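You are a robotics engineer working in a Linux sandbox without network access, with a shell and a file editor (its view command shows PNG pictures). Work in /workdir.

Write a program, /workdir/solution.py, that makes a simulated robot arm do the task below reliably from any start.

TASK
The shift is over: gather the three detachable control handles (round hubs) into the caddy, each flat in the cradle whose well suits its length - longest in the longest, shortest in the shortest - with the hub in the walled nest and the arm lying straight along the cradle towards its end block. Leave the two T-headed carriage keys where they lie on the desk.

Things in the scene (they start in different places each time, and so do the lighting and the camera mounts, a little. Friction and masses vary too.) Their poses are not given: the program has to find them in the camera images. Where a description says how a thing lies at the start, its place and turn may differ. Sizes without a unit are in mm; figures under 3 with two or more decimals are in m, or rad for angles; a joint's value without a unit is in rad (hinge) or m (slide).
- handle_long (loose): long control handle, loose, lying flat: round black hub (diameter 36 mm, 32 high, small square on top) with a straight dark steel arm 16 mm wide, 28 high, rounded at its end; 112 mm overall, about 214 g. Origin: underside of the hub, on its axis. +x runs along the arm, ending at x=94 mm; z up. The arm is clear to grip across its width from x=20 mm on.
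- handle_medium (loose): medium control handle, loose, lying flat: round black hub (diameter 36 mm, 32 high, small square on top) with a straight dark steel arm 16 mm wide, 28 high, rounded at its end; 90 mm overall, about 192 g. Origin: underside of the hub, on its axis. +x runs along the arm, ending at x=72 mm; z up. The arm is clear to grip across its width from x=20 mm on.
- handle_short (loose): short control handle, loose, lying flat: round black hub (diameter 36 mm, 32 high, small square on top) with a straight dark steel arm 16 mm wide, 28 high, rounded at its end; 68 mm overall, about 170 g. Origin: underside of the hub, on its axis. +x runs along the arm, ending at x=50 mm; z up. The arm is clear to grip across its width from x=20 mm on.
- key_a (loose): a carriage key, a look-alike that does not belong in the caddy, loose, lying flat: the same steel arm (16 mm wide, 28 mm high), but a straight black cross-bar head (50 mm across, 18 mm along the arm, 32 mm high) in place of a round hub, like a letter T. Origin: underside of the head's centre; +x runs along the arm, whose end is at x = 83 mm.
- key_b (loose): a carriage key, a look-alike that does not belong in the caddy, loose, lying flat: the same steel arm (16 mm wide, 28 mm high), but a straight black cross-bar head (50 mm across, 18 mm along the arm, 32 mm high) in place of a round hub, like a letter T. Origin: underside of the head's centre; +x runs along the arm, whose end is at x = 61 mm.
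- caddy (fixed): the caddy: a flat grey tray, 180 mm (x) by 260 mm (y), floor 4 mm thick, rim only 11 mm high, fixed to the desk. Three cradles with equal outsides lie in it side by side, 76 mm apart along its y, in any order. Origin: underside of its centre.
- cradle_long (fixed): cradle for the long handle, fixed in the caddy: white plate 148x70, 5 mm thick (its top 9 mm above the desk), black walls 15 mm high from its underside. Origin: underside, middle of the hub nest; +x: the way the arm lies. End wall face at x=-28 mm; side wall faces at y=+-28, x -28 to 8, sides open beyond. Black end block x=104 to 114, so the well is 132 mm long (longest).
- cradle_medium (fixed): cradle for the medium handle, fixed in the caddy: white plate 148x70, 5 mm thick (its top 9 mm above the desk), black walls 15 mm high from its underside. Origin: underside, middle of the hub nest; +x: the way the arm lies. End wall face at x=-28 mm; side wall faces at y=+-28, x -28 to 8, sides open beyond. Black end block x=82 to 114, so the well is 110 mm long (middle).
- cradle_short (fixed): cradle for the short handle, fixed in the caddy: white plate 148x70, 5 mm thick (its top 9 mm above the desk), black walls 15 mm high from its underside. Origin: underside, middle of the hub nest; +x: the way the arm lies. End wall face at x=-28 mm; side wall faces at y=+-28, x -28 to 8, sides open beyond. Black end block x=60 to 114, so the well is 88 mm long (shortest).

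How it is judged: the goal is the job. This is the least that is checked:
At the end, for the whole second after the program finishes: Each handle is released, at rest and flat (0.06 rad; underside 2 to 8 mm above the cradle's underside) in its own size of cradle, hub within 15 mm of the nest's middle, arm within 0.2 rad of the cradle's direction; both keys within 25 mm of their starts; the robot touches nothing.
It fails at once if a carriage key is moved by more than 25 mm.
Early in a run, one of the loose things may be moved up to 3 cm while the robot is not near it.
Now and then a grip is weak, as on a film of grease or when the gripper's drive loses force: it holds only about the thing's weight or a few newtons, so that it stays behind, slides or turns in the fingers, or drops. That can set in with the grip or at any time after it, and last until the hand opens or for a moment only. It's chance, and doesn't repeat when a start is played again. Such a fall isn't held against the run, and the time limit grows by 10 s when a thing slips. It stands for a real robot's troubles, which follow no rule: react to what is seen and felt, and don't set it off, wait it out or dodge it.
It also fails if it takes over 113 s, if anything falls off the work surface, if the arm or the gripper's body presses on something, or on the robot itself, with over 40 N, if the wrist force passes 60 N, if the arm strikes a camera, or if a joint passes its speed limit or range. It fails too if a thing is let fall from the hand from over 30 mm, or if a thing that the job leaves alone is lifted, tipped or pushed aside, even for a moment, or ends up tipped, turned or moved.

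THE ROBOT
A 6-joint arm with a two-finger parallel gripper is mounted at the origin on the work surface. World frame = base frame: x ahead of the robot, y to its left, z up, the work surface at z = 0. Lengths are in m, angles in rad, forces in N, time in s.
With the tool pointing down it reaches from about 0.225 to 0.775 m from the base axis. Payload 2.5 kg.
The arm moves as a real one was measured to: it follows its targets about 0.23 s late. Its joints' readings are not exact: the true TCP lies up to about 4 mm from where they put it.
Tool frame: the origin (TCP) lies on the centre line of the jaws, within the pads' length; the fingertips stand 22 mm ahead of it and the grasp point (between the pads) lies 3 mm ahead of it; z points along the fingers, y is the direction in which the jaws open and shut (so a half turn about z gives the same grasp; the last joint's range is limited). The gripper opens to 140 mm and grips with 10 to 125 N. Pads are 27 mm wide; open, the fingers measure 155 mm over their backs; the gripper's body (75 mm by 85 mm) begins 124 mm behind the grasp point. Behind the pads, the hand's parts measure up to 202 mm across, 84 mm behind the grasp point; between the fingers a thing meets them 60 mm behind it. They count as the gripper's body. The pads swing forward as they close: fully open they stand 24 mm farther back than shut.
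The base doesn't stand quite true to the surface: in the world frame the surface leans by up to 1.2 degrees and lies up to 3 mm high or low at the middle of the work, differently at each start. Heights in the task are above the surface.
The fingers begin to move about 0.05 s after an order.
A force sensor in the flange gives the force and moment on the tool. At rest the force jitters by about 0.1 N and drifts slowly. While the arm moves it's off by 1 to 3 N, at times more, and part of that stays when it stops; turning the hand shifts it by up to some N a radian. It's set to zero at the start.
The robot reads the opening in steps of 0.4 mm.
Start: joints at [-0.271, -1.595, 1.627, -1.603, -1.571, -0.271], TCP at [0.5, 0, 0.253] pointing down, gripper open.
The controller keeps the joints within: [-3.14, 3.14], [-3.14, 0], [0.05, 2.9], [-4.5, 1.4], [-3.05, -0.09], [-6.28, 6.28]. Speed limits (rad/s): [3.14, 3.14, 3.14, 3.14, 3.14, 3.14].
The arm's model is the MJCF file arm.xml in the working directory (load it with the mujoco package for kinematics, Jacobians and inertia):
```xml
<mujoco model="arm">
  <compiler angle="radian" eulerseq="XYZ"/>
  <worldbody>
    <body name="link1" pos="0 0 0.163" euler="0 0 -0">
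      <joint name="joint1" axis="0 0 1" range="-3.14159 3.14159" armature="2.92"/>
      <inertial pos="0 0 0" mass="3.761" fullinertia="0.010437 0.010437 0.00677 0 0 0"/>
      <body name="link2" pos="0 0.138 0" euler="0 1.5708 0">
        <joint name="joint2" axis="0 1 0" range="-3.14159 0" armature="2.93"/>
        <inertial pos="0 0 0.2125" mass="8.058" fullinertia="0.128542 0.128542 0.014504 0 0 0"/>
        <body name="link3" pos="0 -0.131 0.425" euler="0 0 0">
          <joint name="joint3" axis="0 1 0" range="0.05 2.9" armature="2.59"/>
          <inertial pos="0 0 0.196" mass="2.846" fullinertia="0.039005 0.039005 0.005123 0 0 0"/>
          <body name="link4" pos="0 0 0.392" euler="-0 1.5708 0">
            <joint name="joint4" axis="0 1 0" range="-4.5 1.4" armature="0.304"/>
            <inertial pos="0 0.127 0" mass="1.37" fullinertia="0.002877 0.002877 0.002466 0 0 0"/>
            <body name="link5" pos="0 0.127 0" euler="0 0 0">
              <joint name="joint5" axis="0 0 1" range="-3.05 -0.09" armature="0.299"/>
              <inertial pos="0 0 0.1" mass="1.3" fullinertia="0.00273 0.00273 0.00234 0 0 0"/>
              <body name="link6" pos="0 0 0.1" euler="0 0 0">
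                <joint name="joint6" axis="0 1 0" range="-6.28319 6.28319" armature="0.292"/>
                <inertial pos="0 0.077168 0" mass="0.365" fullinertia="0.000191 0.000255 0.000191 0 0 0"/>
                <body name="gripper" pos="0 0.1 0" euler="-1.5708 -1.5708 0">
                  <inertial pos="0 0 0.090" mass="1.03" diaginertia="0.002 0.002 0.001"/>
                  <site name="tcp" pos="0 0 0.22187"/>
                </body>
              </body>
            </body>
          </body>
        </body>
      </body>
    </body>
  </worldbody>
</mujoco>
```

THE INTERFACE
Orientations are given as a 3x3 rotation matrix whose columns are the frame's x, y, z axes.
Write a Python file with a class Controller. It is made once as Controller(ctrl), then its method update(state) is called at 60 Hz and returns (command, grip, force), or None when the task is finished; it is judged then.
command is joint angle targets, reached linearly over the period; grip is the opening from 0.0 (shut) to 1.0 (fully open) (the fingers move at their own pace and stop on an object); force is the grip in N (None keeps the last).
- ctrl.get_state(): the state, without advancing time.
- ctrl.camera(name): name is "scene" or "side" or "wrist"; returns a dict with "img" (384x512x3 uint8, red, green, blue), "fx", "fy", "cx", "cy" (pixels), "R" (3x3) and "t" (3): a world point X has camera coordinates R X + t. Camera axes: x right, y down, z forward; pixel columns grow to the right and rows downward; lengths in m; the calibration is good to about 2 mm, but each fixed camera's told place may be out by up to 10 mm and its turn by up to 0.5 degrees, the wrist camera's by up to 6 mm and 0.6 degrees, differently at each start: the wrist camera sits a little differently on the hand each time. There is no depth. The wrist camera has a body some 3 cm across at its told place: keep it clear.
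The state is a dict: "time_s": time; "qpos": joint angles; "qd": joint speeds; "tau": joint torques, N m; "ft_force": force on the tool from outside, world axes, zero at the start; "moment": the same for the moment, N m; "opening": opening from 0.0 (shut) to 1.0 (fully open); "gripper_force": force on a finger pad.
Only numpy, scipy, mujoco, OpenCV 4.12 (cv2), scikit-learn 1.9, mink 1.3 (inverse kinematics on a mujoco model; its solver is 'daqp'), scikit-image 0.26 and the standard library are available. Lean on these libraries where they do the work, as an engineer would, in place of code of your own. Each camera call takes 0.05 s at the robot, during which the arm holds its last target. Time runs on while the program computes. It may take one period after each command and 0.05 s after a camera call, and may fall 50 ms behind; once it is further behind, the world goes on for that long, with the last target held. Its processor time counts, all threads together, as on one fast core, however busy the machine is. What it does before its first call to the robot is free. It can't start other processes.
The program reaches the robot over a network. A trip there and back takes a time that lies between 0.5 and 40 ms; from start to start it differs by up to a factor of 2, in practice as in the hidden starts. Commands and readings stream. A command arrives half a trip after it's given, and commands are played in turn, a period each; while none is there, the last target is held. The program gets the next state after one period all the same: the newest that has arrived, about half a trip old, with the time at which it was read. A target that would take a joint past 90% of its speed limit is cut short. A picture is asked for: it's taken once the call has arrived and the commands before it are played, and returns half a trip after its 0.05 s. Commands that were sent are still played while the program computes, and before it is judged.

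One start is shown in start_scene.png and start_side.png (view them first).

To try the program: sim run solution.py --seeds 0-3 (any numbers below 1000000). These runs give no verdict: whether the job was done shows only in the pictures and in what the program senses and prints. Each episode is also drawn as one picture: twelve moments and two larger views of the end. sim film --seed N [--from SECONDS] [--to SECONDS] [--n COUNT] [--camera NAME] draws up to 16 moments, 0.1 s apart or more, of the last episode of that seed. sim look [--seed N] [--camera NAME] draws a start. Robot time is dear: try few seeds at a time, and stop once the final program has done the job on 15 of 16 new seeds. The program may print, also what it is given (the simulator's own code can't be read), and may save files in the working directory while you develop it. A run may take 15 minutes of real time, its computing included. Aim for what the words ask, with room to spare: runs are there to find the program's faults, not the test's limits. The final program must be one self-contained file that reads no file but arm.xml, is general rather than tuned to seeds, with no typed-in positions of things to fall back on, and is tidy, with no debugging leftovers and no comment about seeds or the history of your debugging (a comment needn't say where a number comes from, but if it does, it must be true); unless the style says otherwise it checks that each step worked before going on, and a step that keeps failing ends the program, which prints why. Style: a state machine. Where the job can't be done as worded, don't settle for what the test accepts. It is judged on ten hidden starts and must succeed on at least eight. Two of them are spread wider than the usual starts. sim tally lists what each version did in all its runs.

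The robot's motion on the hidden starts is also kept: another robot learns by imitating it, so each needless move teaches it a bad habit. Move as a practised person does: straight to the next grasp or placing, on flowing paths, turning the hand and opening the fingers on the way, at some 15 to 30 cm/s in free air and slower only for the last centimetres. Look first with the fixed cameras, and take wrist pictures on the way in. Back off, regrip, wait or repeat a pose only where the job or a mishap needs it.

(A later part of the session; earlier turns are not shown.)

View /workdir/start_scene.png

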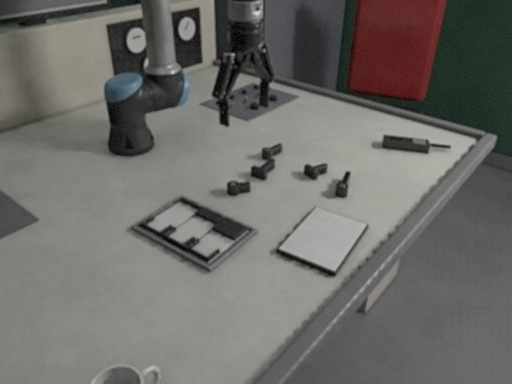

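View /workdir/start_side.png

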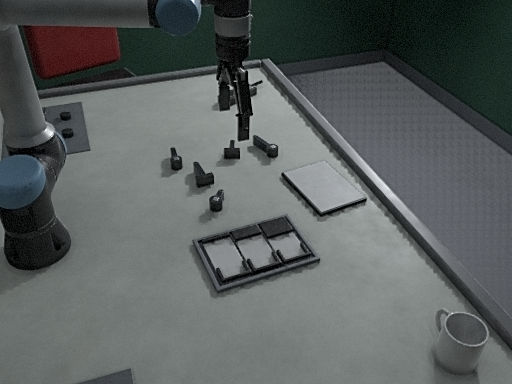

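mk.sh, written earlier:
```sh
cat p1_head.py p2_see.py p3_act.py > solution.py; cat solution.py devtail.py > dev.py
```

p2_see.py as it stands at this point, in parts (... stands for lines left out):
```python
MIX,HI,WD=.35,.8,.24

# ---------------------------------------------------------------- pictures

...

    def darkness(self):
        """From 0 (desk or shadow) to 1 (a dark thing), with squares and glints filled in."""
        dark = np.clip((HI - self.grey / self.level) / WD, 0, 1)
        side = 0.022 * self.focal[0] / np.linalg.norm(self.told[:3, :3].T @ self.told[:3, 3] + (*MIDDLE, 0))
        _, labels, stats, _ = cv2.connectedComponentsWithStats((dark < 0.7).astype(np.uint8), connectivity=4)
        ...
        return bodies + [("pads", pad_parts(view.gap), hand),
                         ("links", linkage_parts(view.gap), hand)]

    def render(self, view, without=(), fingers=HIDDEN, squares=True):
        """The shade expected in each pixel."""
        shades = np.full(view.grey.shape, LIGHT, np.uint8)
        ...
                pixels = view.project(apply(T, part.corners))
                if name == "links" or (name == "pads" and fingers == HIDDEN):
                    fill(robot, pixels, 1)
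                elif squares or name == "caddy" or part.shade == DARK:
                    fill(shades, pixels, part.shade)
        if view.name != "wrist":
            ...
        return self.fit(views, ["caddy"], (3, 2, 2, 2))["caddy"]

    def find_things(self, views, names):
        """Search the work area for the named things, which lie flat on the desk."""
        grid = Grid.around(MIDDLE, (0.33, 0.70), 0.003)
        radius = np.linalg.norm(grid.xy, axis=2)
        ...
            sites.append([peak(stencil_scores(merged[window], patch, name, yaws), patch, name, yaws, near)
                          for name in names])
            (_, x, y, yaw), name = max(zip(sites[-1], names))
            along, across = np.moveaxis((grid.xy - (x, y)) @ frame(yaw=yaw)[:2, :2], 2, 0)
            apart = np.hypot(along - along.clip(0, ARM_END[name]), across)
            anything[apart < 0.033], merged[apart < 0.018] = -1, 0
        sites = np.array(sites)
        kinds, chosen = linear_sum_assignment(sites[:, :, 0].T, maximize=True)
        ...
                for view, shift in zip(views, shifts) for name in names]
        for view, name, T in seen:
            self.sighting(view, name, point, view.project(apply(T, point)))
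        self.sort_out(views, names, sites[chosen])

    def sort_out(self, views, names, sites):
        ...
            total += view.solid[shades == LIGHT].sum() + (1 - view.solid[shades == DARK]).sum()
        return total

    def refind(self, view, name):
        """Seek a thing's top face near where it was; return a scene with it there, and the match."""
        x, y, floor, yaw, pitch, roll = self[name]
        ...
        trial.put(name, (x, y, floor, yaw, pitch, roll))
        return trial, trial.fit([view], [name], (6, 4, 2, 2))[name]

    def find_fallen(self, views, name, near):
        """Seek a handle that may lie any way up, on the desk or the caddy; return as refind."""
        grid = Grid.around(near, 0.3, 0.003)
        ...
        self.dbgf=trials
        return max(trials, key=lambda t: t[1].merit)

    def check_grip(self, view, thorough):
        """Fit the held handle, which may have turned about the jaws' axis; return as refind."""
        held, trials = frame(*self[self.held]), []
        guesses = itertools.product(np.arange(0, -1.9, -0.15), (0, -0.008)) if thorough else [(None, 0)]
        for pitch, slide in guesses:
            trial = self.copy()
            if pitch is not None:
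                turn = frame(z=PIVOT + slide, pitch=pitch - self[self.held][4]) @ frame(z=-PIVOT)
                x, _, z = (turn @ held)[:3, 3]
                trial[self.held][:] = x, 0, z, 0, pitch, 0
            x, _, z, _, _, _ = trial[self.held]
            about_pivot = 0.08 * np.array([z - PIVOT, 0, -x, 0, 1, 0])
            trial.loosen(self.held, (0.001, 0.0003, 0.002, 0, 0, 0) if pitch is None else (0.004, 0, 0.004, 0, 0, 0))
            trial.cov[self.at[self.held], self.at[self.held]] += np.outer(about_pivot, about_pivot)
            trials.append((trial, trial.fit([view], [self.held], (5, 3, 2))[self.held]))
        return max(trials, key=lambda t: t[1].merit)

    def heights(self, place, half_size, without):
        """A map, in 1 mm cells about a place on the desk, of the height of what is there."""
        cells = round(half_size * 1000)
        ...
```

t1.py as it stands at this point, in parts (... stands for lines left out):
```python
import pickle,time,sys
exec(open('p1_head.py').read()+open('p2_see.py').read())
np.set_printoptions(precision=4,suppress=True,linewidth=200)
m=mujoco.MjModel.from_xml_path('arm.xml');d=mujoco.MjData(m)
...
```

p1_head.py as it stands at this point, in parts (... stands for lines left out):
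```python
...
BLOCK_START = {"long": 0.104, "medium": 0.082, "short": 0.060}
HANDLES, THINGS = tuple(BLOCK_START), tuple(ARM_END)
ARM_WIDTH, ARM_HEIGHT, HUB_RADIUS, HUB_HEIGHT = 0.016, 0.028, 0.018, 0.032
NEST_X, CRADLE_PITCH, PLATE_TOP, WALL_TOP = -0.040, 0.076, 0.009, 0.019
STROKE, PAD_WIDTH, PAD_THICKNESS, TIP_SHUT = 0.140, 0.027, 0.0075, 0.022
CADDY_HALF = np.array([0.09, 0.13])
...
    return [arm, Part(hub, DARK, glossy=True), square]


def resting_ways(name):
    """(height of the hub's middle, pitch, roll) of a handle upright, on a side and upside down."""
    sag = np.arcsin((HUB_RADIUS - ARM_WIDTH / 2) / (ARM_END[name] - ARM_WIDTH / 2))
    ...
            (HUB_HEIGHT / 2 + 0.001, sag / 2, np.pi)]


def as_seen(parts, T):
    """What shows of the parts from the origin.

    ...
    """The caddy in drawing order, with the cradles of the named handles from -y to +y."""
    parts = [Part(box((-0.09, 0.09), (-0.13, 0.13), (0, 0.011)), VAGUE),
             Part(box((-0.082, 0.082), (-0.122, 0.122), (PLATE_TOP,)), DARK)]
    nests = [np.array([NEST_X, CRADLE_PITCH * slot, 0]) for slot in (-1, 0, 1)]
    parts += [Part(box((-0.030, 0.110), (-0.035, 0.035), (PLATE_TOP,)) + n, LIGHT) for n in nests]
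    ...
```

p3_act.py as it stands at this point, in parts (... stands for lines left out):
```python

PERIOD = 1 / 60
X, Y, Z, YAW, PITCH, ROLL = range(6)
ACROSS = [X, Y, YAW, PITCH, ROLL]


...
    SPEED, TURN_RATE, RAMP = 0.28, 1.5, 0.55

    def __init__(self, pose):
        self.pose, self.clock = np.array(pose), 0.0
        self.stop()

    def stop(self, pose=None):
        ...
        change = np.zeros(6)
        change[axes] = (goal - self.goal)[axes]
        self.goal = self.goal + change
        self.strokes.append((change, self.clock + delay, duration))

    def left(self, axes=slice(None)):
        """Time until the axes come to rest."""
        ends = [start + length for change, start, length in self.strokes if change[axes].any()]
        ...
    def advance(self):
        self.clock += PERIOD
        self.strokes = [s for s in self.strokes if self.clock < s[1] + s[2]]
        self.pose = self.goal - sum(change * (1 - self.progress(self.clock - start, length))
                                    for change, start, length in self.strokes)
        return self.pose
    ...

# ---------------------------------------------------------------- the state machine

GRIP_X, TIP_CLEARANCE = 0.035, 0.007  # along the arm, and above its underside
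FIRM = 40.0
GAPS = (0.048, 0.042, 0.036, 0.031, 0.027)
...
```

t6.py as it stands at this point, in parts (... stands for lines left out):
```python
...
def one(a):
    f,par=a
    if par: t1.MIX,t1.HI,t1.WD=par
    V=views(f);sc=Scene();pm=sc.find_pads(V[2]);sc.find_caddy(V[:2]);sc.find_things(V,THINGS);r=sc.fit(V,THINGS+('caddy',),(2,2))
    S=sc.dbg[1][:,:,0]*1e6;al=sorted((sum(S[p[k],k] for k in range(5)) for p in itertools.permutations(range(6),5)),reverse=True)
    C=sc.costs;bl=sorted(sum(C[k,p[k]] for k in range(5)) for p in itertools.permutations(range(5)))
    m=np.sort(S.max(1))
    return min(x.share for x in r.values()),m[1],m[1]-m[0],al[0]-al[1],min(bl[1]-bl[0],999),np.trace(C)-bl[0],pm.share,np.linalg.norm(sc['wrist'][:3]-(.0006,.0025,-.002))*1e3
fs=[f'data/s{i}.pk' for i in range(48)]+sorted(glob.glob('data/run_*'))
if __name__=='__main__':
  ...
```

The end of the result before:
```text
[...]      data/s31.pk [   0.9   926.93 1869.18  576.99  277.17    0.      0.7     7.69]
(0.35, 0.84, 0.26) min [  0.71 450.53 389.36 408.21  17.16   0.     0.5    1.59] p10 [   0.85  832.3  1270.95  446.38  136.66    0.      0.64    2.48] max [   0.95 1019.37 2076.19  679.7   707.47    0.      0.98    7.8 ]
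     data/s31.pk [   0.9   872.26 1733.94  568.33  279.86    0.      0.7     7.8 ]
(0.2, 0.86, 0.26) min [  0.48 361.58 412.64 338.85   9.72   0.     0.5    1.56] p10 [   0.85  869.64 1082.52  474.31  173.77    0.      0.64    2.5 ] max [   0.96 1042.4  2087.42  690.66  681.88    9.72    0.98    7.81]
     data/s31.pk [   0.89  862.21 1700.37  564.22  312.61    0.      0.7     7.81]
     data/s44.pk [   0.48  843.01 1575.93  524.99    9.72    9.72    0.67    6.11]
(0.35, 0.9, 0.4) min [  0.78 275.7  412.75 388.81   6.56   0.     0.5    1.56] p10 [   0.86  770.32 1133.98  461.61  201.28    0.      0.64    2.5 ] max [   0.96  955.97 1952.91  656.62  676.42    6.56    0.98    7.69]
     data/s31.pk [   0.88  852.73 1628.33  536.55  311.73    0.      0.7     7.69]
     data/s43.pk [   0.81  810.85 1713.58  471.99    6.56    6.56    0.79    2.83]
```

```bash
cd /workdir; python - <<'E'
s=open('p2_see.py').read()
s=s.replace("MIX,HI,WD=.35,.8,.24\n","").replace("MIX *","0.35 *").replace("(HI - self.grey / self.level) / WD","(0.83 - self.grey / self.level) / 0.27")
a=s.index("        self.sort_out(");b=s.index("    def refind(")
s=s[:a]+"        return self.fit(views, names + (\"caddy\",), (5, 4, 3, 2, 2))\n\n"+s[b:]
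s=s.replace(", squares=True):","):").replace('''                elif squares or name == "caddy" or part.shade == DARK:''','''                else:''')
a=s.index("    def find_fallen(");b=s.index("    def check_grip(")
s=s[:a]+'''    def on_caddy(self, xy, margin=0.0):
        local = (xy - self["caddy"][:2]) @ frame(yaw=self["caddy"][3])[:2, :2]
        return (np.abs(local) < CADDY_HALF + margin).all(axis=-1)

    def find_fallen(self, views, name, near):
        """Seek a thing that may lie any way up, on the desk or the caddy; return as refind."""
        grid = Grid.around(near, 0.3, 0.003)
        floor = PLATE_TOP * self.on_caddy(grid.xy)[..., None]
        occupied = np.nan_to_num(consensus([self.occupancy(v, grid, [name], floor) for v in views]), nan=0.45)
        yaws = np.radians(range(0, 360, 10))
        scores = stencil_scores(occupied, grid, name, yaws)
        trials = []
        for _ in range(6):
            _, x, y, yaw = peak(scores, grid, name, yaws, True)
            middle = apply(frame(x, y, 0, yaw), np.array([ARM_END[name] / 2, 0, 0]))[:2]
            close = np.linalg.norm(grid.xy - middle, axis=2) < 0.016
            scores[(np.abs(wrap(yaws - yaw)) < 0.4)[:, None, None] & close] = -1
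            floors = (0.004, WALL_TOP - 0.004) if self.on_caddy(middle, 0.04) else (0.0,)
            for floor, way in itertools.product(floors, range(4)):
                trial = self.copy()
                trial.put(name, resting(name, way, x, y, floor, yaw), self.FALLEN)
                trials.append((trial.fit(views[-1:], [name], (8, 5, 3, 2))[name], trial))
        finalists = [trial for _, trial in sorted(trials, key=lambda t: t[0].merit)[-6:]]
        results = []
        for trial in finalists:
            trial.reset(name, trial[name].copy(), self.FALLEN)
            results.append((trial, trial.fit(views, [name], (5, 3, 2, 2))[name]))
        self.dbgf=results
        best, match = max(results, key=lambda result: result[1].merit)

        # Resting on the desk or on a plate pins its height and lean, if the pictures agree.
        x, y, _ = apply(frame(*best[name]), HUB_MIDDLE)
        level = self.copy()
        floor = PLATE_TOP * self.on_caddy(np.array([x, y]))
        level.put(name, resting(name, way_up(best[name]), x, y, floor, best[name][3]))
        again = level.fit(views, [name], (4, 3, 2))[name]
        print('  level',again,match)
        return (level, again) if again.merit > 0.85 * match.merit else (best, match)

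    def shows_square(self, view, name):
        """Whether the square on the hub is to be seen, as it is on an upright handle."""
        T = self.to_camera(view, False) @ frame(*self[name])
        rings = np.array([prism(arc(0, r, 0, 2 * np.pi, 16), HUB_HEIGHT)[1::2] for r in (0.003, 0.013)])
        square, rest = np.median(sample(view.grey, view.project(apply(T, rings)), 0.0), axis=1)
        print('  square %.2f'%(square/rest))
        return square > 1.2 * rest

    def free_spot(self, views, near):
        """The nearest place on bare desk, in easy reach, with room to turn a handle over."""
        grid = Grid.around(MIDDLE, (0.33, 0.70), 0.005)
        marks = [sample(np.where(self.render(view) == HIDDEN, np.nan, view.solid),
                        self.pixels(view, grid, 0.005), np.nan) for view in views]
        bare = (np.fmax.reduce(marks) < 0.7) & ~self.on_caddy(grid.xy)
        for name in set(self.shapes) & set(THINGS) - {self.held}:
            bare &= distance_to(grid.xy, name, self[name]) > 0.025
        room = cv2.distanceTransform(bare.astype(np.uint8), cv2.DIST_L2, 5) * grid.step
        radius = np.linalg.norm(grid.xy, axis=2)
        spots = grid.xy[(room > 0.09) & (radius > 0.36) & (radius < 0.58)]
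        return spots[np.linalg.norm(spots - near, axis=1).argmin()] if len(spots) else None

'''+s[b:]
s=s.replace('''            along, across = np.moveaxis((grid.xy - (x, y)) @ frame(yaw=yaw)[:2, :2], 2, 0)
            apart = np.hypot(along - along.clip(0, ARM_END[name]), across)
''','''            apart = distance_to(grid.xy, name, (x, y, 0, yaw))
''')
s=s.replace('''        """Search the work area for the named things, which lie flat on the desk."""''','''        """Search the work area for things that lie flat on the desk; return their matches."""''')
a=s.index("    def check_grip(");b=s.index("    def heights(")
s=s[:a]+'''    def check_grip(self, view, thorough):
        """Fit the held handle, which may have slid and turned in the jaws; return as refind."""
        name, results = self.held, []
        guesses = [(self[name][4], 0.0)]
        if thorough:
            guesses += itertools.product(np.arange(0, -1.7, -0.2), (0, -0.007, -0.014))
        for pitch, slide in guesses:
            trial = self.copy()
            turn = frame(z=PIVOT + slide, pitch=pitch - self[name][4]) @ frame(z=-PIVOT)
            x, _, z = (turn @ frame(*self[name]))[:3, 3]
            play = 0.004 if thorough else 0.0015
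            trial.reset(name, (x, 0, z, 0, pitch, 0), (play, 0.0006, 1.5 * play, 0.005, 0.005, 0.005))
            about_pivot = 0.08 * np.array([z - PIVOT, 0, -x, 0, 1, 0])
            trial.cov[self.at[name], self.at[name]] += np.outer(about_pivot, about_pivot)
            results.append((trial, trial.fit([view], [name], (5, 3, 2))[name]))
        return max(results, key=lambda result: result[1].merit)

'''+s[b:]
open('p2_see.py','w').write(s)

s=open('p1_head.py').read()
a=s.index("def resting_ways");b=s.index("def as_seen")
s=s[:a]+'''def way_up(pose):
    """Quarter turns about the arm: 0 is upright, 2 upside down, 1 and 3 on a side."""
    return round(pose[5] / (np.pi / 2)) % 4


def resting(name, way, x, y, floor, yaw):
    """The pose of a handle that rests some way up, with the middle of its hub over x, y."""
    sag = np.arcsin((HUB_RADIUS - ARM_WIDTH / 2) / (ARM_END[name] - ARM_WIDTH / 2))
    pitch = (0, sag, sag / 2, sag)[way]
    return pose_of(frame(x, y, floor + HUB_LEVEL[way], yaw, pitch, way * np.pi / 2) @ frame(*-HUB_MIDDLE))


def distance_to(xy, name, pose):
    """From places on the desk to the middle line of a thing."""
    along, across = np.moveaxis((xy - pose[:2]) @ frame(yaw=pose[3])[:2, :2], -1, 0)
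    return np.hypot(along - np.clip(along, 0, ARM_END[name]), across)


'''+s[b:]
s=s.replace("NEST_X, CRADLE","HUB_MIDDLE = np.array([0, 0, HUB_HEIGHT / 2])\nHUB_LEVEL = (0.016, 0.018, 0.017, 0.018)  # height of that middle for each way up\nNEST_X, CRADLE",1)
open('p1_head.py','w').write(s)

s=open('p3_act.py').read()
a=s.index("GRIP_X, TIP_CLEARANCE")
s=s[:a]+'''GRIP_X, TIP_CLEARANCE = 0.035, 0.0055  # along the arm, and above its underside
GRIP_FORCE = 40.0
PLAYS = (0.032, 0.026, 0.020, 0.015, 0.011)  # choices for how much wider than the arm to open
HOVER = 0.042  # distance from a goal at which the hand comes straight in
CRUISE, CARRY, LOOKOUT = 0.115, 0.098, 0.200  # heights of the TCP above the desk
MAX_TILT = 0.6  # how far the hand tilts to make up for a handle that has turned in it
MAX_MISHAPS = 9
UP = np.eye(6)[Z]

Grasp = namedtuple("Grasp", "pose width gap")


def backed_off(pose):
    """A hand pose drawn back along its fingers."""
    return pose + np.r_[HOVER * frame(*pose)[:3, 2], 0, 0, 0]


def lowest(T, parts):
    return min(apply(T, part.corners)[:, 2].min() for part in parts)


class GiveUp(Exception):
    """A step kept failing."""


class Controller:
    """Each state is a generator that yields once a period and returns the next state.

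    The job:  survey, then choose > approach > inspect > grasp > carry > lower > release
              for each handle, then finish.
    Mishaps:  slipped, lay_down, search, move_clear, roll_over.
    """

    def __init__(self, ctrl):
        self.ctrl, self.arm, self.scene = ctrl, Arm(), Scene()
        self.state = self.hand = self.path = self.mount = None
        self.gap = STROKE
        self.forces = deque(maxlen=3)
        self.todo, self.name = list(HANDLES), None
        self.mishaps = Counter()
        self.desk_views = None  # the first pictures of the fixed cameras
        self.source = None  # where the present handle was picked up
        self.machine = self.run()

    def update(self, state):
        self.state = state
        self.hand, _ = self.arm.forward(state["qpos"])
        self.forces.append(state["ft_force"][2])
        if self.path is None:
            self.path = Path(pose_of(self.hand))
            self.arm.target.update(state["qpos"])
        try:
            next(self.machine)
        except StopIteration:
            return None
        return self.arm.step_towards(self.path.advance()), self.gap / STROKE, GRIP_FORCE

    def run(self):
        state = self.survey
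        try:
            while state is not None:
                print('%.2f'%self.state['time_s'],'STATE',state.__name__)
                state = yield from state()
        except GiveUp as reason:
            self.say(f"giving up: {reason}")

    def say(self, text):
        print(f"{self.state['time_s']:6.2f} s  {text}")

    def mishap(self, what):
        """Report a mishap, and give up if the present handle has had too many."""
        what = f"{self.name} handle: {what}" if self.name else what
        self.mishaps[self.name] += 1
        if self.mishaps[self.name] >= MAX_MISHAPS:
            raise GiveUp(f"{MAX_MISHAPS} mishaps, the last being: {what}")
        self.say(what)

    # ---- senses

    @property
    def opening(self):
        return self.state["opening"] * STROKE

    @property
    def push(self):
        """The upward force on the hand."""
        return np.mean(self.forces)

    @property
    def empty(self):
        return self.opening < ARM_WIDTH / 2

    def look(self, camera):
        shot = self.ctrl.camera(camera)
        now = self.ctrl.get_state()
        hand, joints = self.arm.forward(now["qpos"])
        if camera == "wrist":
            # The told camera pose gives the hand's pose at the very moment of the picture.
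            if self.mount is None:
                self.mount = View.extrinsic(shot) @ hand
            hand = np.linalg.inv(View.extrinsic(shot)) @ self.mount
            self.scene.reset("wobble", 0, Scene.WOBBLE)
        return View(camera, shot, hand, now["opening"] * STROKE, joints)

    def look_round(self):
        return [self.look(camera) for camera in ("side", "scene", "wrist")]

    def track(self, view):
        """Bring the loose things up to date; return those at the hand that are not found."""
        def refit(names):
            trial = self.scene.copy()
            for name in names:
                trial.loosen(name, (0.002, 0.002, 0.0003, 0.02, 0, 0))
            return trial, trial.fit([view], names, (6, 4, 2, 2))

        trial, matches = refit([name for name in THINGS if name not in HANDLES or name in self.todo])
        if any(match.seen and not match.good for match in matches.values()):
            yield
            trial, _ = refit([name for name, match in matches.items() if match.good])
        self.scene, missing = trial, []
        print('  ',{k:(m.count,round(m.share,2)) for k,m in matches.items()})
        for name, match in matches.items():
            close = distance_to(self.path.goal[:2], name, self.scene[name]) < 0.09
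            doubtful = match.share < 0.8 if name == self.name else not match.good and (close or match.seen)
            if doubtful:
                yield
                trial, again = self.scene.refind(view, name)
                print('  refind',name,again,((trial[name]-self.scene[name])*1e3).round(1))
                if again.good and again.merit > match.merit + 8:
                    self.scene, match = trial, again
            if not match.good if name == self.name else close and match.merit < -12:
                missing.append(name)
        return missing

    def grip_unchanged(self, view):
        """Whether a picture shows the handle still about as it was held."""
        trial, match = self.scene.check_grip(view, thorough=False)
        change = np.abs(trial[self.name] - self.scene[self.name])[[X, Z, PITCH]]
        print('  grip',match.count,round(match.share,2),(trial[self.name]*1e3).round(1))
        if not match.good or np.any(change > (0.005, 0.007, 0.15)):
            return False
        if np.any(change > (0.002, 0.0025, 0.04)):
            self.scene = trial
        return True

    def seated(self, name):
        x, y, z, yaw, pitch, roll = pose_of(np.linalg.inv(self.scene.nest(name)) @ frame(*self.scene[name]))
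        print('  seated',name,(np.array([x,y,z,yaw,pitch,roll])*1e3).round(1))
        return np.hypot(x, y) < 0.011 and abs(z) < 0.004 and np.all(np.abs([yaw, pitch, roll]) < (0.13, 0.06, 0.15))

    # ---- plans

    def hand_pose(self, on_desk):
        """The pose for a hand transform on the desk, by the shortest turn the wrist allows."""
        pose = pose_of(self.scene.desk() @ on_desk)
        turn = wrap(pose[YAW] - self.path.goal[YAW])
        if abs(self.arm.target.q[5] - turn) > 4.8:
            turn -= np.sign(turn) * 2 * np.pi
        pose[YAW] = self.path.goal[YAW] + turn
        return pose

    def at_height(self, pose, height):
        """The same pose at a height above the desk."""
        pose = pose.copy()
        pose[Z] = apply(self.scene.desk(), np.array([*pose[:2], height]))[2]
        return pose

    def plan_grasp(self):
        """The grasp across the handle's arm that best clears what lies round it, or None."""
        pose = self.scene[self.name]
        way = way_up(pose)
        width, depth = (ARM_HEIGHT, ARM_WIDTH) if way % 2 else (ARM_WIDTH, ARM_HEIGHT)
        lean = np.array([pose[4] * (way == 0), wrap(pose[5] - way * np.pi / 2)])
        lean *= np.abs(lean) > (0.06, 0.12)
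        level = frame(*pose[:2], 0, pose[3])
        heights, middle = self.scene.heights(level, 0.15, self.name), 150
        plans = []
        for along, play, margin in itertools.product(
                np.arange(GRIP_X, ARM_END[self.name] - 0.002, 0.006), PLAYS, (0.005, 0.002)):
            axis = apply(np.linalg.inv(level) @ frame(*pose), np.array([along, 0, ARM_HEIGHT / 2]))
            fingers = np.array([PAD_WIDTH / 2, (width + play) / 2 + PAD_THICKNESS])
            low, high = (middle + np.round(1000 * (axis[:2] + s * (fingers + margin))).astype(int) for s in (-1, 1))
            below = heights[low[0]:high[0] + 1, low[1]:high[1] + 1].max() + fingers @ np.abs(np.sin(lean))
            tips = max(axis[2] - depth / 2 + TIP_CLEARANCE, below + 0.003)
            overlap = axis[2] + depth / 2 - tips
            if overlap > 0.007:
                cost = along - play - 4 * overlap + 0.03 * (margin < 0.005)
                plans.append((cost, play, axis, tips))
        if not plans:
            return None
        _, play, axis, tips = min(plans, key=lambda plan: plan[0])
        hand = level @ frame(*axis, 0, *lean) @ frame(z=tips - axis[2] + TIP_SHUT)
        return Grasp(self.hand_pose(hand), width, width + play)

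    def plan_place(self):
        """The hand's pose that lays the held handle flat in its cradle, fingertips clear."""
        hand = np.linalg.inv(frame(*self.scene[self.name]))
        clear = max(0.0015 - lowest(hand, pad_parts(ARM_WIDTH)), 0)
        return self.hand_pose(self.scene.nest(self.name) @ frame(z=clear) @ hand)

    def plan_roll(self):
        """Hand poses before and after a quarter turn of the handle gripped end to end.

        The hand swings from leaning 45 degrees one way to 45 degrees the other. None if
        there is no room for that, or if the arm could not take those postures.
        """
        pose, length = self.scene[self.name], ARM_END[self.name] + HUB_RADIUS
        way = way_up(pose)
        sense = 1 if way == 3 else -1
        x, y, _ = apply(frame(*pose), HUB_MIDDLE + (length / 2 - HUB_RADIUS, 0, 0))
        level = frame(x, y, 0, pose[3])
        reach = round(500 * length) + 30
        if self.scene.heights(level, 0.1, self.name)[100 - reach:101 + reach, 50:151].max() > 0:
            return None
        # One corner of each pad is just above the desk before the turn, the other after it.
        corner, half = 0.003, PAD_WIDTH / 2 * np.sqrt(0.5)
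        before, after = HUB_LEVEL[way], HUB_LEVEL[(way + sense) % 4]
        tips = frame(0, -sense * (after - corner - half), corner + half, roll=-sense * np.pi / 4)
        turn = frame(z=after) @ frame(roll=sense * np.pi / 2) @ frame(z=-before)
        yaw = min((np.pi / 2, -np.pi / 2), key=lambda a: abs(wrap(pose[3] + a - self.path.goal[YAW])))
        hands = [level @ T @ tips @ frame(z=-tip_height(length), yaw=yaw) for T in (np.eye(4), turn)]
        if not all(0.27 < np.hypot(*apply(hand, np.array([0, 0, 0.32]))[:2]) < 0.72 for hand in hands):
            return None
        start, end = (self.hand_pose(hand) for hand in hands)
        end[YAW] = start[YAW] + wrap(end[YAW] - start[YAW])
        return Grasp(start, length, length + 0.022), end

    # ---- skills

    def wait(self, seconds):
        for _ in range(round(seconds / PERIOD)):
            yield

    def arrive(self):
        yield from self.wait(self.path.left() + 0.35)

    def fly(self, goal, cruise):
        """Start an arc: up to the cruising height, across, and down to the goal."""
        across, delay = self.path.time_for(goal), 0.0
        top = self.at_height(self.path.goal, cruise)
        if np.hypot(*(goal - top)[:2]) < 0.01 and abs(goal[YAW] - top[YAW]) < 0.2:
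            top[Z] = goal[Z]
        top[Z] = max(top[Z], goal[Z])
        if top[Z] > self.path.goal[Z] + 0.001:
            rise = max(0.75, (top[Z] - self.path.goal[Z]) / 0.25 + 0.4)
            delay = 0.37 * rise
            self.path.add([Z], top, rise)
        self.path.add(ACROSS, goal, across, delay)
        down = max(0.8, (self.path.goal[Z] - goal[Z]) / 0.2 + 0.55)
        self.path.add([Z], goal, down, max(delay + across + 0.35 - down, 2 * delay))

    def reach_in(self, goal):
        """Come in along the fingers to a grasp; False if they meet something."""
        hover = backed_off(goal)
        line = goal + (hover - goal) * np.clip((self.path.goal[Z] - goal[Z]) / (hover[Z] - goal[Z]), 0, 1)
        change = line - self.path.goal
        print('  corr',(change*1e3).round(1),self.gap)
        self.path.add(ACROSS, line, self.path.time_for(line))
        small = np.hypot(*change[:2]) < 0.004 and np.abs(change[3:]).max() < 0.1
        self.path.add(ALL, goal, 0.7, 0.0 if small else max(self.path.left(ACROSS) - 0.15, 0))
        rest = self.push
        while self.path.left() > 0 or self.hand[2, 3] > goal[Z] + 0.003:
            if self.push - rest > 8 or self.path.left() == 0 and self.path.idle > 1.0:
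                self.path.stop(pose_of(self.hand) + 0.003 * UP)
                self.mishap("the fingers met something")
                return False
            yield
        return True

    def close_on(self, grasp):
        """Shut the fingers; False, with them open again, if they don't stop at its width."""
        self.gap = 0.0
        readings = deque(maxlen=5)
        for _ in range(60):
            yield
            readings.append(self.opening)
            stopped = self.opening < grasp.gap - 0.003 and len(readings) == 5 and np.ptp(readings) < 0.0005
            if stopped or self.state["gripper_force"] > 0.9 * GRIP_FORCE:
                break
        if abs(self.opening - grasp.width) < 0.005:
            held = pose_of(np.linalg.inv(self.hand) @ self.scene.world(self.name))
            self.source, self.scene.held = self.scene[self.name].copy(), self.name
            self.scene.put(self.name, held)
            return True
        self.mishap(f"the fingers stopped {self.opening * 1000:.0f} mm apart, not {grasp.width * 1000:.0f} mm")
        self.gap = grasp.gap
        yield from self.wait(0.3)
        return False

    def touch_down(self, goal):
        """Come straight down, slowly at last, until support is felt or the load is lost."""
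        self.path.add(ACROSS, goal, self.path.time_for(goal))
        delay = self.path.left(ACROSS) - 0.35 if self.path.left(ACROSS) > 0.35 else 0.0
        self.path.add([Z], goal + 0.001 * UP, 0.7, delay)
        self.path.add([Z], goal - 0.005 * UP, 1.15, delay + 0.4)
        rest = deque(maxlen=12)
        while self.path.idle < 0.25 and not self.empty:
            rest.append(self.push)
            if self.push - rest[0] > 3.0:
                print("  touch %.1f"%((self.hand[2, 3] - goal[Z])*1e3))
                self.path.stop(np.r_[self.path.pose[:2], self.hand[2, 3] + 0.0003, self.path.pose[3:]])
                return
            yield

    def let_go(self, gap, lying=None):
        """Open the fingers and enter the handle where it was let go, or where it is thought to be."""
        if lying is None:
            lying = pose_of(np.linalg.inv(self.scene.desk()) @ self.hand @ frame(*self.scene[self.name]))
        self.scene.held = None
        self.scene.put(self.name, lying, Scene.LYING)
        self.gap = gap
        for _ in range(60):
            yield
            if self.opening > gap - 0.004:
                return
        raise GiveUp("the gripper does not open")

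    def free_place(self):
        """A level frame on bare desk for the middle of a handle that points at or from the base."""
        spot = self.scene.free_spot(self.desk_views, self.path.goal[:2])
        if spot is None:
            raise GiveUp("no free place on the desk to put the handle down")
        radial = np.arctan2(spot[1], spot[0])
        yaw = min((radial, radial + np.pi), key=lambda a: abs(wrap(a - self.path.goal[YAW])))
        return frame(*spot, 0, yaw) @ frame((HUB_RADIUS - ARM_END[self.name]) / 2)

    # ---- the states of the job

    def survey(self):
        """Find everything with all three cameras."""
        views = self.look_round()
        self.scene, self.desk_views = Scene(), views[:2]
        pads = self.scene.find_pads(views[2])
        self.scene.find_caddy(views[:2])
        matches = self.scene.find_things(views, THINGS)
        print('  ',{k:(m.count,round(m.share,2)) for k,m in matches.items()},(self.scene['wrist'][:6]*1e3).round(1),self.scene['desk'].round(4))
        unsure = [name for name, match in {"pads": pads, **matches}.items() if match.share < 0.4]
        if not unsure:
            return self.choose
        self.mishap(f"cannot make out {', '.join(unsure)}")
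        yield
        return self.survey

    def choose(self):
        """Take the handles in the order that makes the shortest way."""
        def way(order):
            stops = [self.path.goal[:2]]
            for name in order:
                stops += [self.scene[name][:2], self.scene.nest(name)[:2, 3]]
            return np.linalg.norm(np.diff(stops, axis=0), axis=1).sum()

        yield
        if not self.todo:
            return self.finish
        for order in sorted(itertools.permutations(self.todo), key=way):
            self.name = order[0]
            if way_up(self.scene[self.name]) and self.plan_roll():
                return self.roll_over
            if self.plan_grasp():
                return self.move_clear if way_up(self.scene[self.name]) else self.approach
        self.mishap("no room for the fingers beside it")
        return self.search

    def approach(self):
        """Fly towards the handle until the wrist camera has a good view of it."""
        grasp = self.plan_grasp()
        hover, self.gap = backed_off(grasp.pose), grasp.gap
        self.fly(hover, CRUISE)
        while self.path.left(ACROSS) > 0 or abs(self.hand[2, 3] - hover[Z] - 0.012) > 0.024:
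            yield
        return self.inspect

    def inspect(self):
        """Make sure of the handle and its neighbours before the fingers go between them."""
        view = self.look("wrist")
        missing = yield from self.track(view)
        if missing:
            self.mishap(f"{', '.join(missing)} not seen where expected")
        elif not self.scene.shows_square(view, self.name):
            self.mishap("it does not look upright")
        elif not self.plan_grasp():
            return self.choose
        else:
            return self.grasp
        return self.search

    def grasp(self):
        grasp = self.plan_grasp()
        self.gap = grasp.gap
        if not (yield from self.reach_in(grasp.pose)) or not (yield from self.close_on(grasp)):
            return self.search
        self.scene[self.name][[Y, YAW, ROLL]] = 0  # the jaws have centred it
        return self.carry

    def carry(self):
        """Lift and fly to above the cradle, feeling and watching the grip."""
        sag = max(lowest(frame(z=TIP_CLEARANCE + TIP_SHUT), []) if False else
                  -lowest(frame(*self.scene[self.name]), SHAPES[self.name]) - TIP_CLEARANCE - TIP_SHUT, 0)
        self.fly(self.plan_place() + HOVER * UP, CARRY + sag)
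        lift_off, squeeze = self.hand[2, 3] + 0.008, self.state["gripper_force"]
        while self.path.left(ACROSS) > 0:
            yield
            if self.empty or self.state["gripper_force"] < 0.5 * squeeze - 1:
                return self.slipped
            if self.hand[2, 3] > lift_off:
                lift_off = np.inf
                if not self.grip_unchanged(self.look("wrist")):
                    return self.slipped
        view = self.look("wrist")
        if not self.grip_unchanged(view):
            return self.slipped
        trial = self.scene.copy()
        trial.loosen("caddy", (0.001, 0.001, 0.0005, 0.003, 0, 0))
        if trial.fit([view], ["caddy"])["caddy"].share > 0.5:
            self.scene = trial
        else:
            print('  CADDY NOT GOOD')
        return self.lower

    def lower(self):
        goal = self.plan_place()
        yield from self.touch_down(goal)
        if self.empty:
            self.mishap("it dropped over its cradle")
            self.path.brake()
            yield from self.arrive()
        elif self.hand[2, 3] > goal[Z] + 0.012:
            self.path.add([Z], self.path.goal + 0.01 * UP, 0.4)
            return self.slipped
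        return self.release

    def release(self):
        """Open the fingers and see whether the handle sits in its cradle."""
        yield from self.let_go(ARM_WIDTH + PLAYS[1], pose_of(self.scene.nest(self.name)))
        view, trial = self.look("wrist"), self.scene.copy()
        trial.reset(self.name, trial[self.name].copy(), (0.004, 0.004, 0.003, 0.03, 0.04, 0.02))
        match = trial.fit([view], [self.name, "caddy"], (6, 4, 2, 2))[self.name]
        print('  ',match)
        if match.good:
            self.scene = trial
            if self.seated(self.name) and self.scene.shows_square(view, self.name):
                self.todo.remove(self.name)
                return self.choose
        self.mishap("it is not seen to sit in its cradle")
        return self.search

    def finish(self):
        """Draw clear and check all three cradles once more."""
        self.path.add([Z], self.at_height(self.path.goal, CRUISE), 0.8)
        yield from self.wait(0.95)
        self.todo = self.disturbed(self.look_round(), HANDLES)
        if not self.todo:
            self.say("all three handles are in their cradles")
            return None
        self.name = self.todo[0]
        self.mishap("it no longer sits in its cradle")
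        return self.search

    def disturbed(self, views, names):
        """Those of the named things that the pictures do not show where they were."""
        matches = self.scene.copy().fit(views, names, (3, 2))
        print('  ',{k:(m.count,round(m.share,2)) for k,m in matches.items()})
        return [name for name, match in matches.items() if match.seen and match.share < 0.5]

    # ---- the states after a mishap

    def slipped(self):
        """Come to a stop and see whether and how the handle is still held."""
        self.mishap("it slipped in the fingers")
        self.path.brake()
        at_source = distance_to(self.hand[:2, 3], self.name, self.source) < 0.015
        low = self.hand[2, 3] < self.at_height(self.path.goal, self.source[Z] + 0.065)[Z]
        for _ in range(30):
            yield
            if self.empty:
                break
        else:
            trial, match = self.scene.check_grip(self.look("wrist"), thorough=True)
            print('  thorough',match,(trial[self.name]*1e3).round(1))
            yield from self.wait(0.1)
            if not self.empty and match.good:
                self.scene = trial
                return self.carry if abs(trial[self.name][PITCH]) < MAX_TILT else self.lay_down
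            if not self.empty:
                return self.lay_down
        if at_source and low:
            yield from self.let_go(ARM_WIDTH + PLAYS[1], self.source)
            return self.choose
        yield from self.let_go(ARM_WIDTH + PLAYS[1])
        return self.search

    def lay_down(self):
        """Stand the hanging hub on bare desk and swing the arm down about its far edge."""
        place, held = self.free_place(), self.scene[self.name].copy()
        pivot = apply(np.linalg.inv(frame(*held)), np.array([0, 0, PIVOT]))

        def hand_at(pitch):
            x, _, z = apply(frame(-HUB_RADIUS, pitch=pitch) @ frame(HUB_RADIUS), pivot)
            return self.hand_pose(place @ frame(x, 0, z - PIVOT))

        pitch = min(held[PITCH], 0.0)
        self.fly(hand_at(pitch) + HOVER * UP, CARRY + 0.04)
        while self.path.left(ACROSS) > 0 and not self.empty:
            yield
        yield from self.touch_down(hand_at(pitch))
        if not self.empty:
            self.gap = self.opening + 0.001  # the pads relax, so that the handle can turn
            steps = np.linspace(pitch, 0, 2 + int(-pitch / 0.15))[1:-1]
            for k, step in enumerate(steps):
                self.path.add(ALL, hand_at(step), 0.5, 0.1 + 0.2 * k)
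            rest = self.push
            while self.path.idle < 0.3 and self.push - rest < 12:
                yield
            self.path.stop(np.r_[self.hand[:3, 3], self.path.pose[3:]])
        else:
            self.path.brake()
        yield from self.let_go(ARM_WIDTH + PLAYS[0])
        return self.search

    def search(self):
        """Rise to see round the place of a mishap, and find again whatever has moved."""
        near = self.scene[self.name][:2].copy()
        lookout = self.at_height(np.r_[near, 0, self.path.goal[YAW], 0, 0], LOOKOUT)
        lookout[:2] += 0.05 * np.array([np.cos(lookout[YAW]), np.sin(lookout[YAW])])
        lookout[:2] *= np.clip(np.hypot(*lookout[:2]), 0.3, 0.72) / np.hypot(*lookout[:2])
        self.fly(lookout, CRUISE)
        while self.hand[2, 3] < lookout[Z] - 0.09:
            yield
        self.gap = STROKE
        yield from self.arrive()
        views = self.look_round()
        del self.scene.shapes[self.name]
        lost = [self.name] + self.disturbed(views, [name for name in THINGS if name != self.name])
        for name in lost[1:]:
            del self.scene.shapes[name]
        for name in lost:
            trial, match = self.scene.find_fallen(views, name, self.scene[name][:2])
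            print('  fallen',name,match,(trial[name]*1e3).round(),[(m.count,round(m.share,2),way_up(t[name])) for t,m in self.scene.dbgf])
            if match.seen and match.share > 0.55:
                self.scene = trial
                if name in HANDLES:
                    self.todo = [n for n in self.todo if n != name] + [name] * (not self.seated(name))
            else:
                self.scene.shapes[name] = SHAPES[name]
                if name == self.name:
                    self.mishap("cannot find it")
                    self.scene[name][:2] = trial[name][:2] if match.share > 0.35 else near
                    self.path.add([YAW], self.path.goal + 0.8 * np.eye(6)[YAW], 1.0)
                    return self.search
        return self.choose

    def fetch(self, grasp):
        """Fly to a grasp and take hold; False if that fails."""
        self.gap = grasp.gap
        self.fly(backed_off(grasp.pose), CRUISE)
        yield from self.wait(self.path.left(ACROSS))
        return (yield from self.reach_in(grasp.pose)) and (yield from self.close_on(grasp))

    def deliver(self, goal, cruise, gap):
        """Fly the held handle to a pose on the desk and let it go there."""
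        self.fly(goal + 0.02 * UP, cruise)
        while self.path.left(ACROSS) > 0 and not self.empty:
            yield
        if not self.empty:
            yield from self.touch_down(goal)
        self.path.brake()
        yield from self.let_go(gap)

    def move_clear(self):
        """Take an overturned handle to where there is room to turn it."""
        self.mishap("it lies overturned with no room to turn it")
        grasp = self.plan_grasp()
        if (yield from self.fetch(grasp)):
            above = -lowest(frame(*self.scene[self.name]), SHAPES[self.name])
            goal = self.hand_pose(self.free_place() @ frame(GRIP_X, 0, max(above, TIP_SHUT + 0.003)))
            yield from self.deliver(goal, CARRY + 0.01, grasp.gap)
        return self.search

    def roll_over(self):
        """Give an overturned handle a quarter turn towards upright."""
        self.mishap("it lies overturned")
        grasp, end = self.plan_roll()
        if (yield from self.fetch(grasp)):
            yield from self.deliver(end, 0.055, grasp.gap)
        return self.search
'''
s=s.replace("ACROSS = [X, Y, YAW, PITCH, ROLL]","ALL, ACROSS = slice(None), [X, Y, YAW, PITCH, ROLL]").replace("axes=slice(None)","axes=ALL")
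s=s.replace('''        sag = max(lowest(frame(z=TIP_CLEARANCE + TIP_SHUT), []) if False else
                  -lowest(''','''        sag = max(-lowest(''')
s=s.replace("self.pose, self.clock = np.array(pose), 0.0","self.pose, self.clock = np.array(pose), 0.0\n        self.idle = 0.0  # time since the last stroke ended")
s=s.replace('''        self.strokes.append((change, self.clock + delay, duration))
''','''        self.strokes.append((change, self.clock + delay, duration))
        self.idle = 0.0
''')
s=s.replace('''        self.pose = self.goal - sum(''','''        self.idle = 0.0 if self.strokes else self.idle + PERIOD
        self.pose = self.goal - sum(''')
s=s.replace("self.path.left() == 0 and self.path.idle > 1.0","self.path.idle > 1.0")
open('p3_act.py','w').write(s)
s=open('t1.py').read().replace("C=sc.costs;","").replace("sc.find_things(V,THINGS)\n    c=sc.fit(V,THINGS+('caddy',),(2,2))","c=sc.find_things(V,THINGS)");open('t1.py','w').write(s)
s=open('t6.py').read().replace("sc.find_things(V,THINGS);r=sc.fit(V,THINGS+('caddy',),(2,2))","r=sc.find_things(V,THINGS)").replace("    C=sc.costs;bl=sorted(sum(C[k,p[k]] for k in range(5)) for p in itertools.permutations(range(5)))\n","").replace("min(bl[1]-bl[0],999),np.trace(C)-bl[0]","0,0");open('t6.py','w').write(s)
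E
cat > droptail.py <<'E'

_Dev = Controller
class Controller(_Dev):
    """Test rig: weakens the grip once per handle, part-way through the carry."""
    def __init__(s, ctrl):
        super().__init__(ctrl); s.rng = np.random.default_rng(); s.done = set(); s.t0 = None; s.weak = None
    def carry(s):
        if s.name not in s.done:
            s.done.add(s.name); s.t0 = [s.state['time_s'], s.rng.uniform(*FRAC)]
        return (yield from super().carry())
    def update(s, st):
        o = super().update(st)
        if o is None: return o
        if s.t0 and len(s.t0) == 2: s.t0 = [s.t0[0] + s.t0[1] * (s.path.left(ACROSS) + .3)]
        if s.t0 and st['time_s'] > s.t0[0]:
            s.t0 = None; s.weak = st['time_s'] + DUR(s.rng); print('  INJECT', round(st['time_s'], 2), round(s.weak - st['time_s'], 2))
        if s.weak and st['time_s'] < s.weak and s.gap == 0 and not s.empty: return o[0], .01578 / .14, o[2]
        return o
E
cat >> mk.sh <<'E'
(cat dev.py; echo "FRAC=${FRAC:-(.2,1.)}; DUR=lambda r:${DUR:-1.5}"; cat droptail.py) > drop.py
E
sh mk.sh; OMP_NUM_THREADS=1 python t6.py "[None]"; sim run drop.py --seeds 30-31 > r.txt; cut -c1-230 r.txt
```

```text
None min [  0.78 408.07 390.36 412.01   0.     0.     0.5    1.5 ] p10 [   0.87  834.86 1326.74  464.24    0.      0.      0.64    2.5 ] max [   0.95 1014.17 2017.69  681.14    0.      0.      0.98    7.87]
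     data/s31.pk [   0.89  920.23 1719.35  563.5     0.      0.      0.7     7.87]
seed 30: ran (29.79 s, 1.43 s of it while the program computed)
  peaks (forces smoothed over 0.04 s; joint_speed as a share of its limit): {'wrist_N': 19.04, 'joint_speed': 0.51}
  printed:
    0.00 STATE survey
       {'long': (159, 0.98), 'medium': (141, 0.98), 'short': (130, 0.96), 'key_a': (128, 0.87), 'key_b': (123, 0.95), 'caddy': (467, 0.97)} [ 1.5  4.3  1.1  0.6 -6.   3.3] [-0.0022 -0.0152 -0.0097]
    0.00 STATE choose
    1.32 STATE approach
    3.23 STATE inspect
       {'long': (47, 0.83), 'medium': (82, 0.85), 'short': (75, 0.0), 'key_a': (0, 0.0), 'key_b': (0, 0.0)}
      refind short Match(count=73, share=0.9726027397260274) [-20.2  20.   -0.1   5.5  -0.1  -0.2]
      square 2.58
    3.35 STATE grasp
      corr [-0.5 -0.1 -0.6 -1.1 -0.1 -0. ] 0.048
    4.48 STATE carry
    4.75 STATE slipped
      4.75 s  medium handle: it slipped in the fingers
    5.35 STATE choose
    5.37 STATE approach
      INJECT 5.48 1.5
    5.95 STATE inspect
       {'long': (46, 0.93), 'medium': (91, 0.85), 'short': (83, 0.99), 'key_a': (0, 0.0), 'key_b': (0, 0.0)}
      square 2.62
    5.95 STATE grasp
      corr [ 0.2 -0.1  0.   8.7 -0.5 -0.4] 0.048
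    7.15 STATE carry
      grip 58 0.98 [-34.6   0.1 -28.6   0.1  -4.   -0.3]
      grip 51 0.98 [-34.6   0.1 -28.4   0.1  -8.5  -0.3]
    9.28 STATE lower
      touch 0.4
    10.40 STATE release
       Match(count=97, share=0.845360824742268)
      seated medium [-0.9 -0.1 -0.9 14.1 10.6 17. ]
      square 2.41
    10.60 STATE choose
    10.70 STATE approach
    12.97 STATE inspect
       {'long': (50, 0.92), 'short': (62, 0.95), 'key_a': (0, 0.0), 'key_b': (0, 0.0)}
      square 2.47
    12.97 STATE grasp
      corr [-0.6  0.1  0.  13.1 -0.2 -0.1] 0.027
    14.07 STATE carry
      grip 60 0.95 [-34.7   0.2 -29.1  -0.  -22.1  -0.3]
      INJECT 14.61 1.5
    14.71 STATE slipped
     14.71 s  short handle: it slipped in the fingers
      thorough Match(count=60, share=0.9833333333333333) [-34.7   0.1 -28.7   0.  -22.   -0.3]
    15.53 STATE carry
      grip 59 1.0 [-34.   -0.1 -31.8  -0.  -78.6   0.1]
    17.27 STATE lower
      touch 1.4
    18.32 STATE release
       Match(count=86, share=0.8372093023255814)
      seated short [ -0.   -0.1   0.4   4.3 -12.9   0.2]
      square 2.28
    18.52 STATE choose
    18.62 STATE approach
    20.93 STATE inspect
       {'long': (92, 0.84), 'key_a': (0, 0.0), 'key_b': (0, 0.0)}
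      square 2.44
    20.93 STATE grasp
      corr [-0.6  0.3 -0.   5.1  0.1  0.1] 0.048
    22.13 STATE carry
      grip 61 0.98 [-34.9   0.2 -28.6   1.1 -16.5  -0.3]
      INJECT 24.07 1.5
    24.17 STATE slipped
     24.17 s  long handle: it slipped in the fingers
      thorough Match(count=61, share=0.9836065573770492) [-35.3   0.1 -28.5   0.4  -6.   -0.2]
    25.01 STATE carry
      grip 59 0.98 [-35.2   0.1 -28.3   0.1 -10.2  -0.3]
    25.71 STATE lower
      touch -0.6
    26.91 STATE release
       Match(count=103, share=0.8932038834951457)
      seated long [-1.1  0.4 -0.6 10.6 11.9 23.5]
      square 2.32
    27.11 STATE choose
    27.21 STATE finish
       {'long': (159, 0.99), 'medium': (144, 0.95), 'short': (118, 0.95)}
     28.16 s  all three handles are in their cradles
    log 965655
seed 31: ran (33.02 s, 1.64 s of it while the program computed)
  peaks (forces smoothed over 0.04 s; joint_speed as a share of its limit): {'wrist_N': 18.29, 'joint_speed': 0.51}
  printed:
    0.00 STATE survey
       {'long': (159, 0.98), 'medium': (118, 0.99), 'short': (107, 0.96), 'key_a': (120, 0.91), 'key_b': (115, 0.9), 'caddy': (461, 0.93)} [ 5.4 -1.  -4.6  6.8 -0.5  0.1] [-0.0025 -0.0158  0.0039]
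    0.00 STATE choose
    1.35 STATE approach
    3.13 STATE inspect
       {'long': (86, 0.8), 'medium': (0, 0.0), 'short': (29, 0.97), 'key_a': (83, 0.72), 'key_b': (0, 0.0)}
      square 2.68
    3.13 STATE grasp
      corr [ 0.4  2.   0.   4.6 -1.6 -1.2] 0.048
    4.33 STATE carry
      grip 60 1.0 [-35.    0.1 -27.7   0.    6.5  -0.2]
      INJECT 5.83 1.5
    5.93 STATE slipped
      5.93 s  long handle: it slipped in the fingers
      thorough Match(count=56, share=1.0) [-34.7   0.1 -27.3   0.   -7.5  -0.2]
    6.78 STATE carry
      grip 48 1.0 [-34.8   0.1 -26.7   0.   -5.4  -0. ]
    7.36 STATE lower
      touch 0.5
    8.47 STATE release
       Match(count=101, share=0.8217821782178217)
      seated long [-0.9 -0.3  0.2  6.6 -1.7  1.5]
      square 2.64
    8.68 STATE choose
    8.78 STATE approach
    11.84 STATE inspect
       {'medium': (78, 0.83), 'short': (83, 0.04), 'key_a': (0, 0.0), 'key_b': (79, 0.9)}
      refind short Match(count=80, share=0.95) [ 9.8 16.   0.1  9.8 -0.2 -0.3]
      square 2.55
    11.96 STATE grasp
      corr [-0.9  1.   0.   9.7 -0.4 -0. ] 0.048
    13.07 STATE carry
    13.36 STATE slipped
     13.36 s  medium handle: it slipped in the fingers
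    13.94 STATE choose
    13.96 STATE approach
    14.54 STATE inspect
       {'medium': (94, 0.82), 'short': (83, 0.9), 'key_a': (0, 0.0), 'key_b': (86, 0.9)}
      square 2.75
    14.54 STATE grasp
      corr [ 0.1  0.1  0.   6.3 -0.6 -0.1] 0.048
    15.74 STATE carry
      INJECT 15.78 1.5
    15.88 STATE slipped
     15.88 s  medium handle: it slipped in the fingers
      thorough Match(count=60, share=0.9833333333333333) [-34.9   0.2 -29.1  -0.2  -4.4  -0.5]
    16.72 STATE carry
      grip 60 0.98 [-34.9   0.2 -29.1  -0.2  -3.4  -0.4]
      grip 48 0.98 [-35.    0.1 -28.8  -0.   -3.5  -0.2]
    19.82 STATE lower
      touch -1.5
    21.07 STATE release
       Match(count=95, share=0.7578947368421053)
      seated medium [-0.4 -0.3  0.3  1.7 -7.3 -1. ]
      square 2.45
    21.27 STATE choose
    21.38 STATE approach
    24.04 STATE inspect
       {'short': (69, 0.96), 'key_a': (18, 0.89), 'key_b': (74, 0.88)}
      square 2.69
    24.04 STATE grasp
      corr [-0.  -0.6  0.  -1.  -0.2  0.2] 0.048
    25.25 STATE carry
      grip 60 0.98 [-35.    0.  -28.5   0.   -5.7  -0.1]
      INJECT 27.08 1.5
    27.18 STATE slipped
     27.18 s  short handle: it slipped in the fingers
      thorough Match(count=39, share=1.0) [-35.1   0.  -28.3   0.   -6.7  -0.1]
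    28.01 STATE carry
      grip 53 1.0 [-35.   -0.  -28.1   0.  -10.3   0.1]
    28.98 STATE lower
      touch -0.3
    30.14 STATE release
       Match(count=91, share=0.7802197802197802)
      seated short [-0.5 -0.1  0.4  8.2 -7.8  5.8]
      square 2.31
    30.34 STATE choose
    30.44 STATE finish
       {'long': (170, 0.92), 'medium': (152, 0.89), 'short': (123, 0.91)}
     31.39 s  all three handles are in their cradles
    log 878508
seed 30 drawn, picture: /workdir/pics/film_60_30.png
seed 31 drawn, picture: /workdir/pics/film_60_31.png
2 run
```

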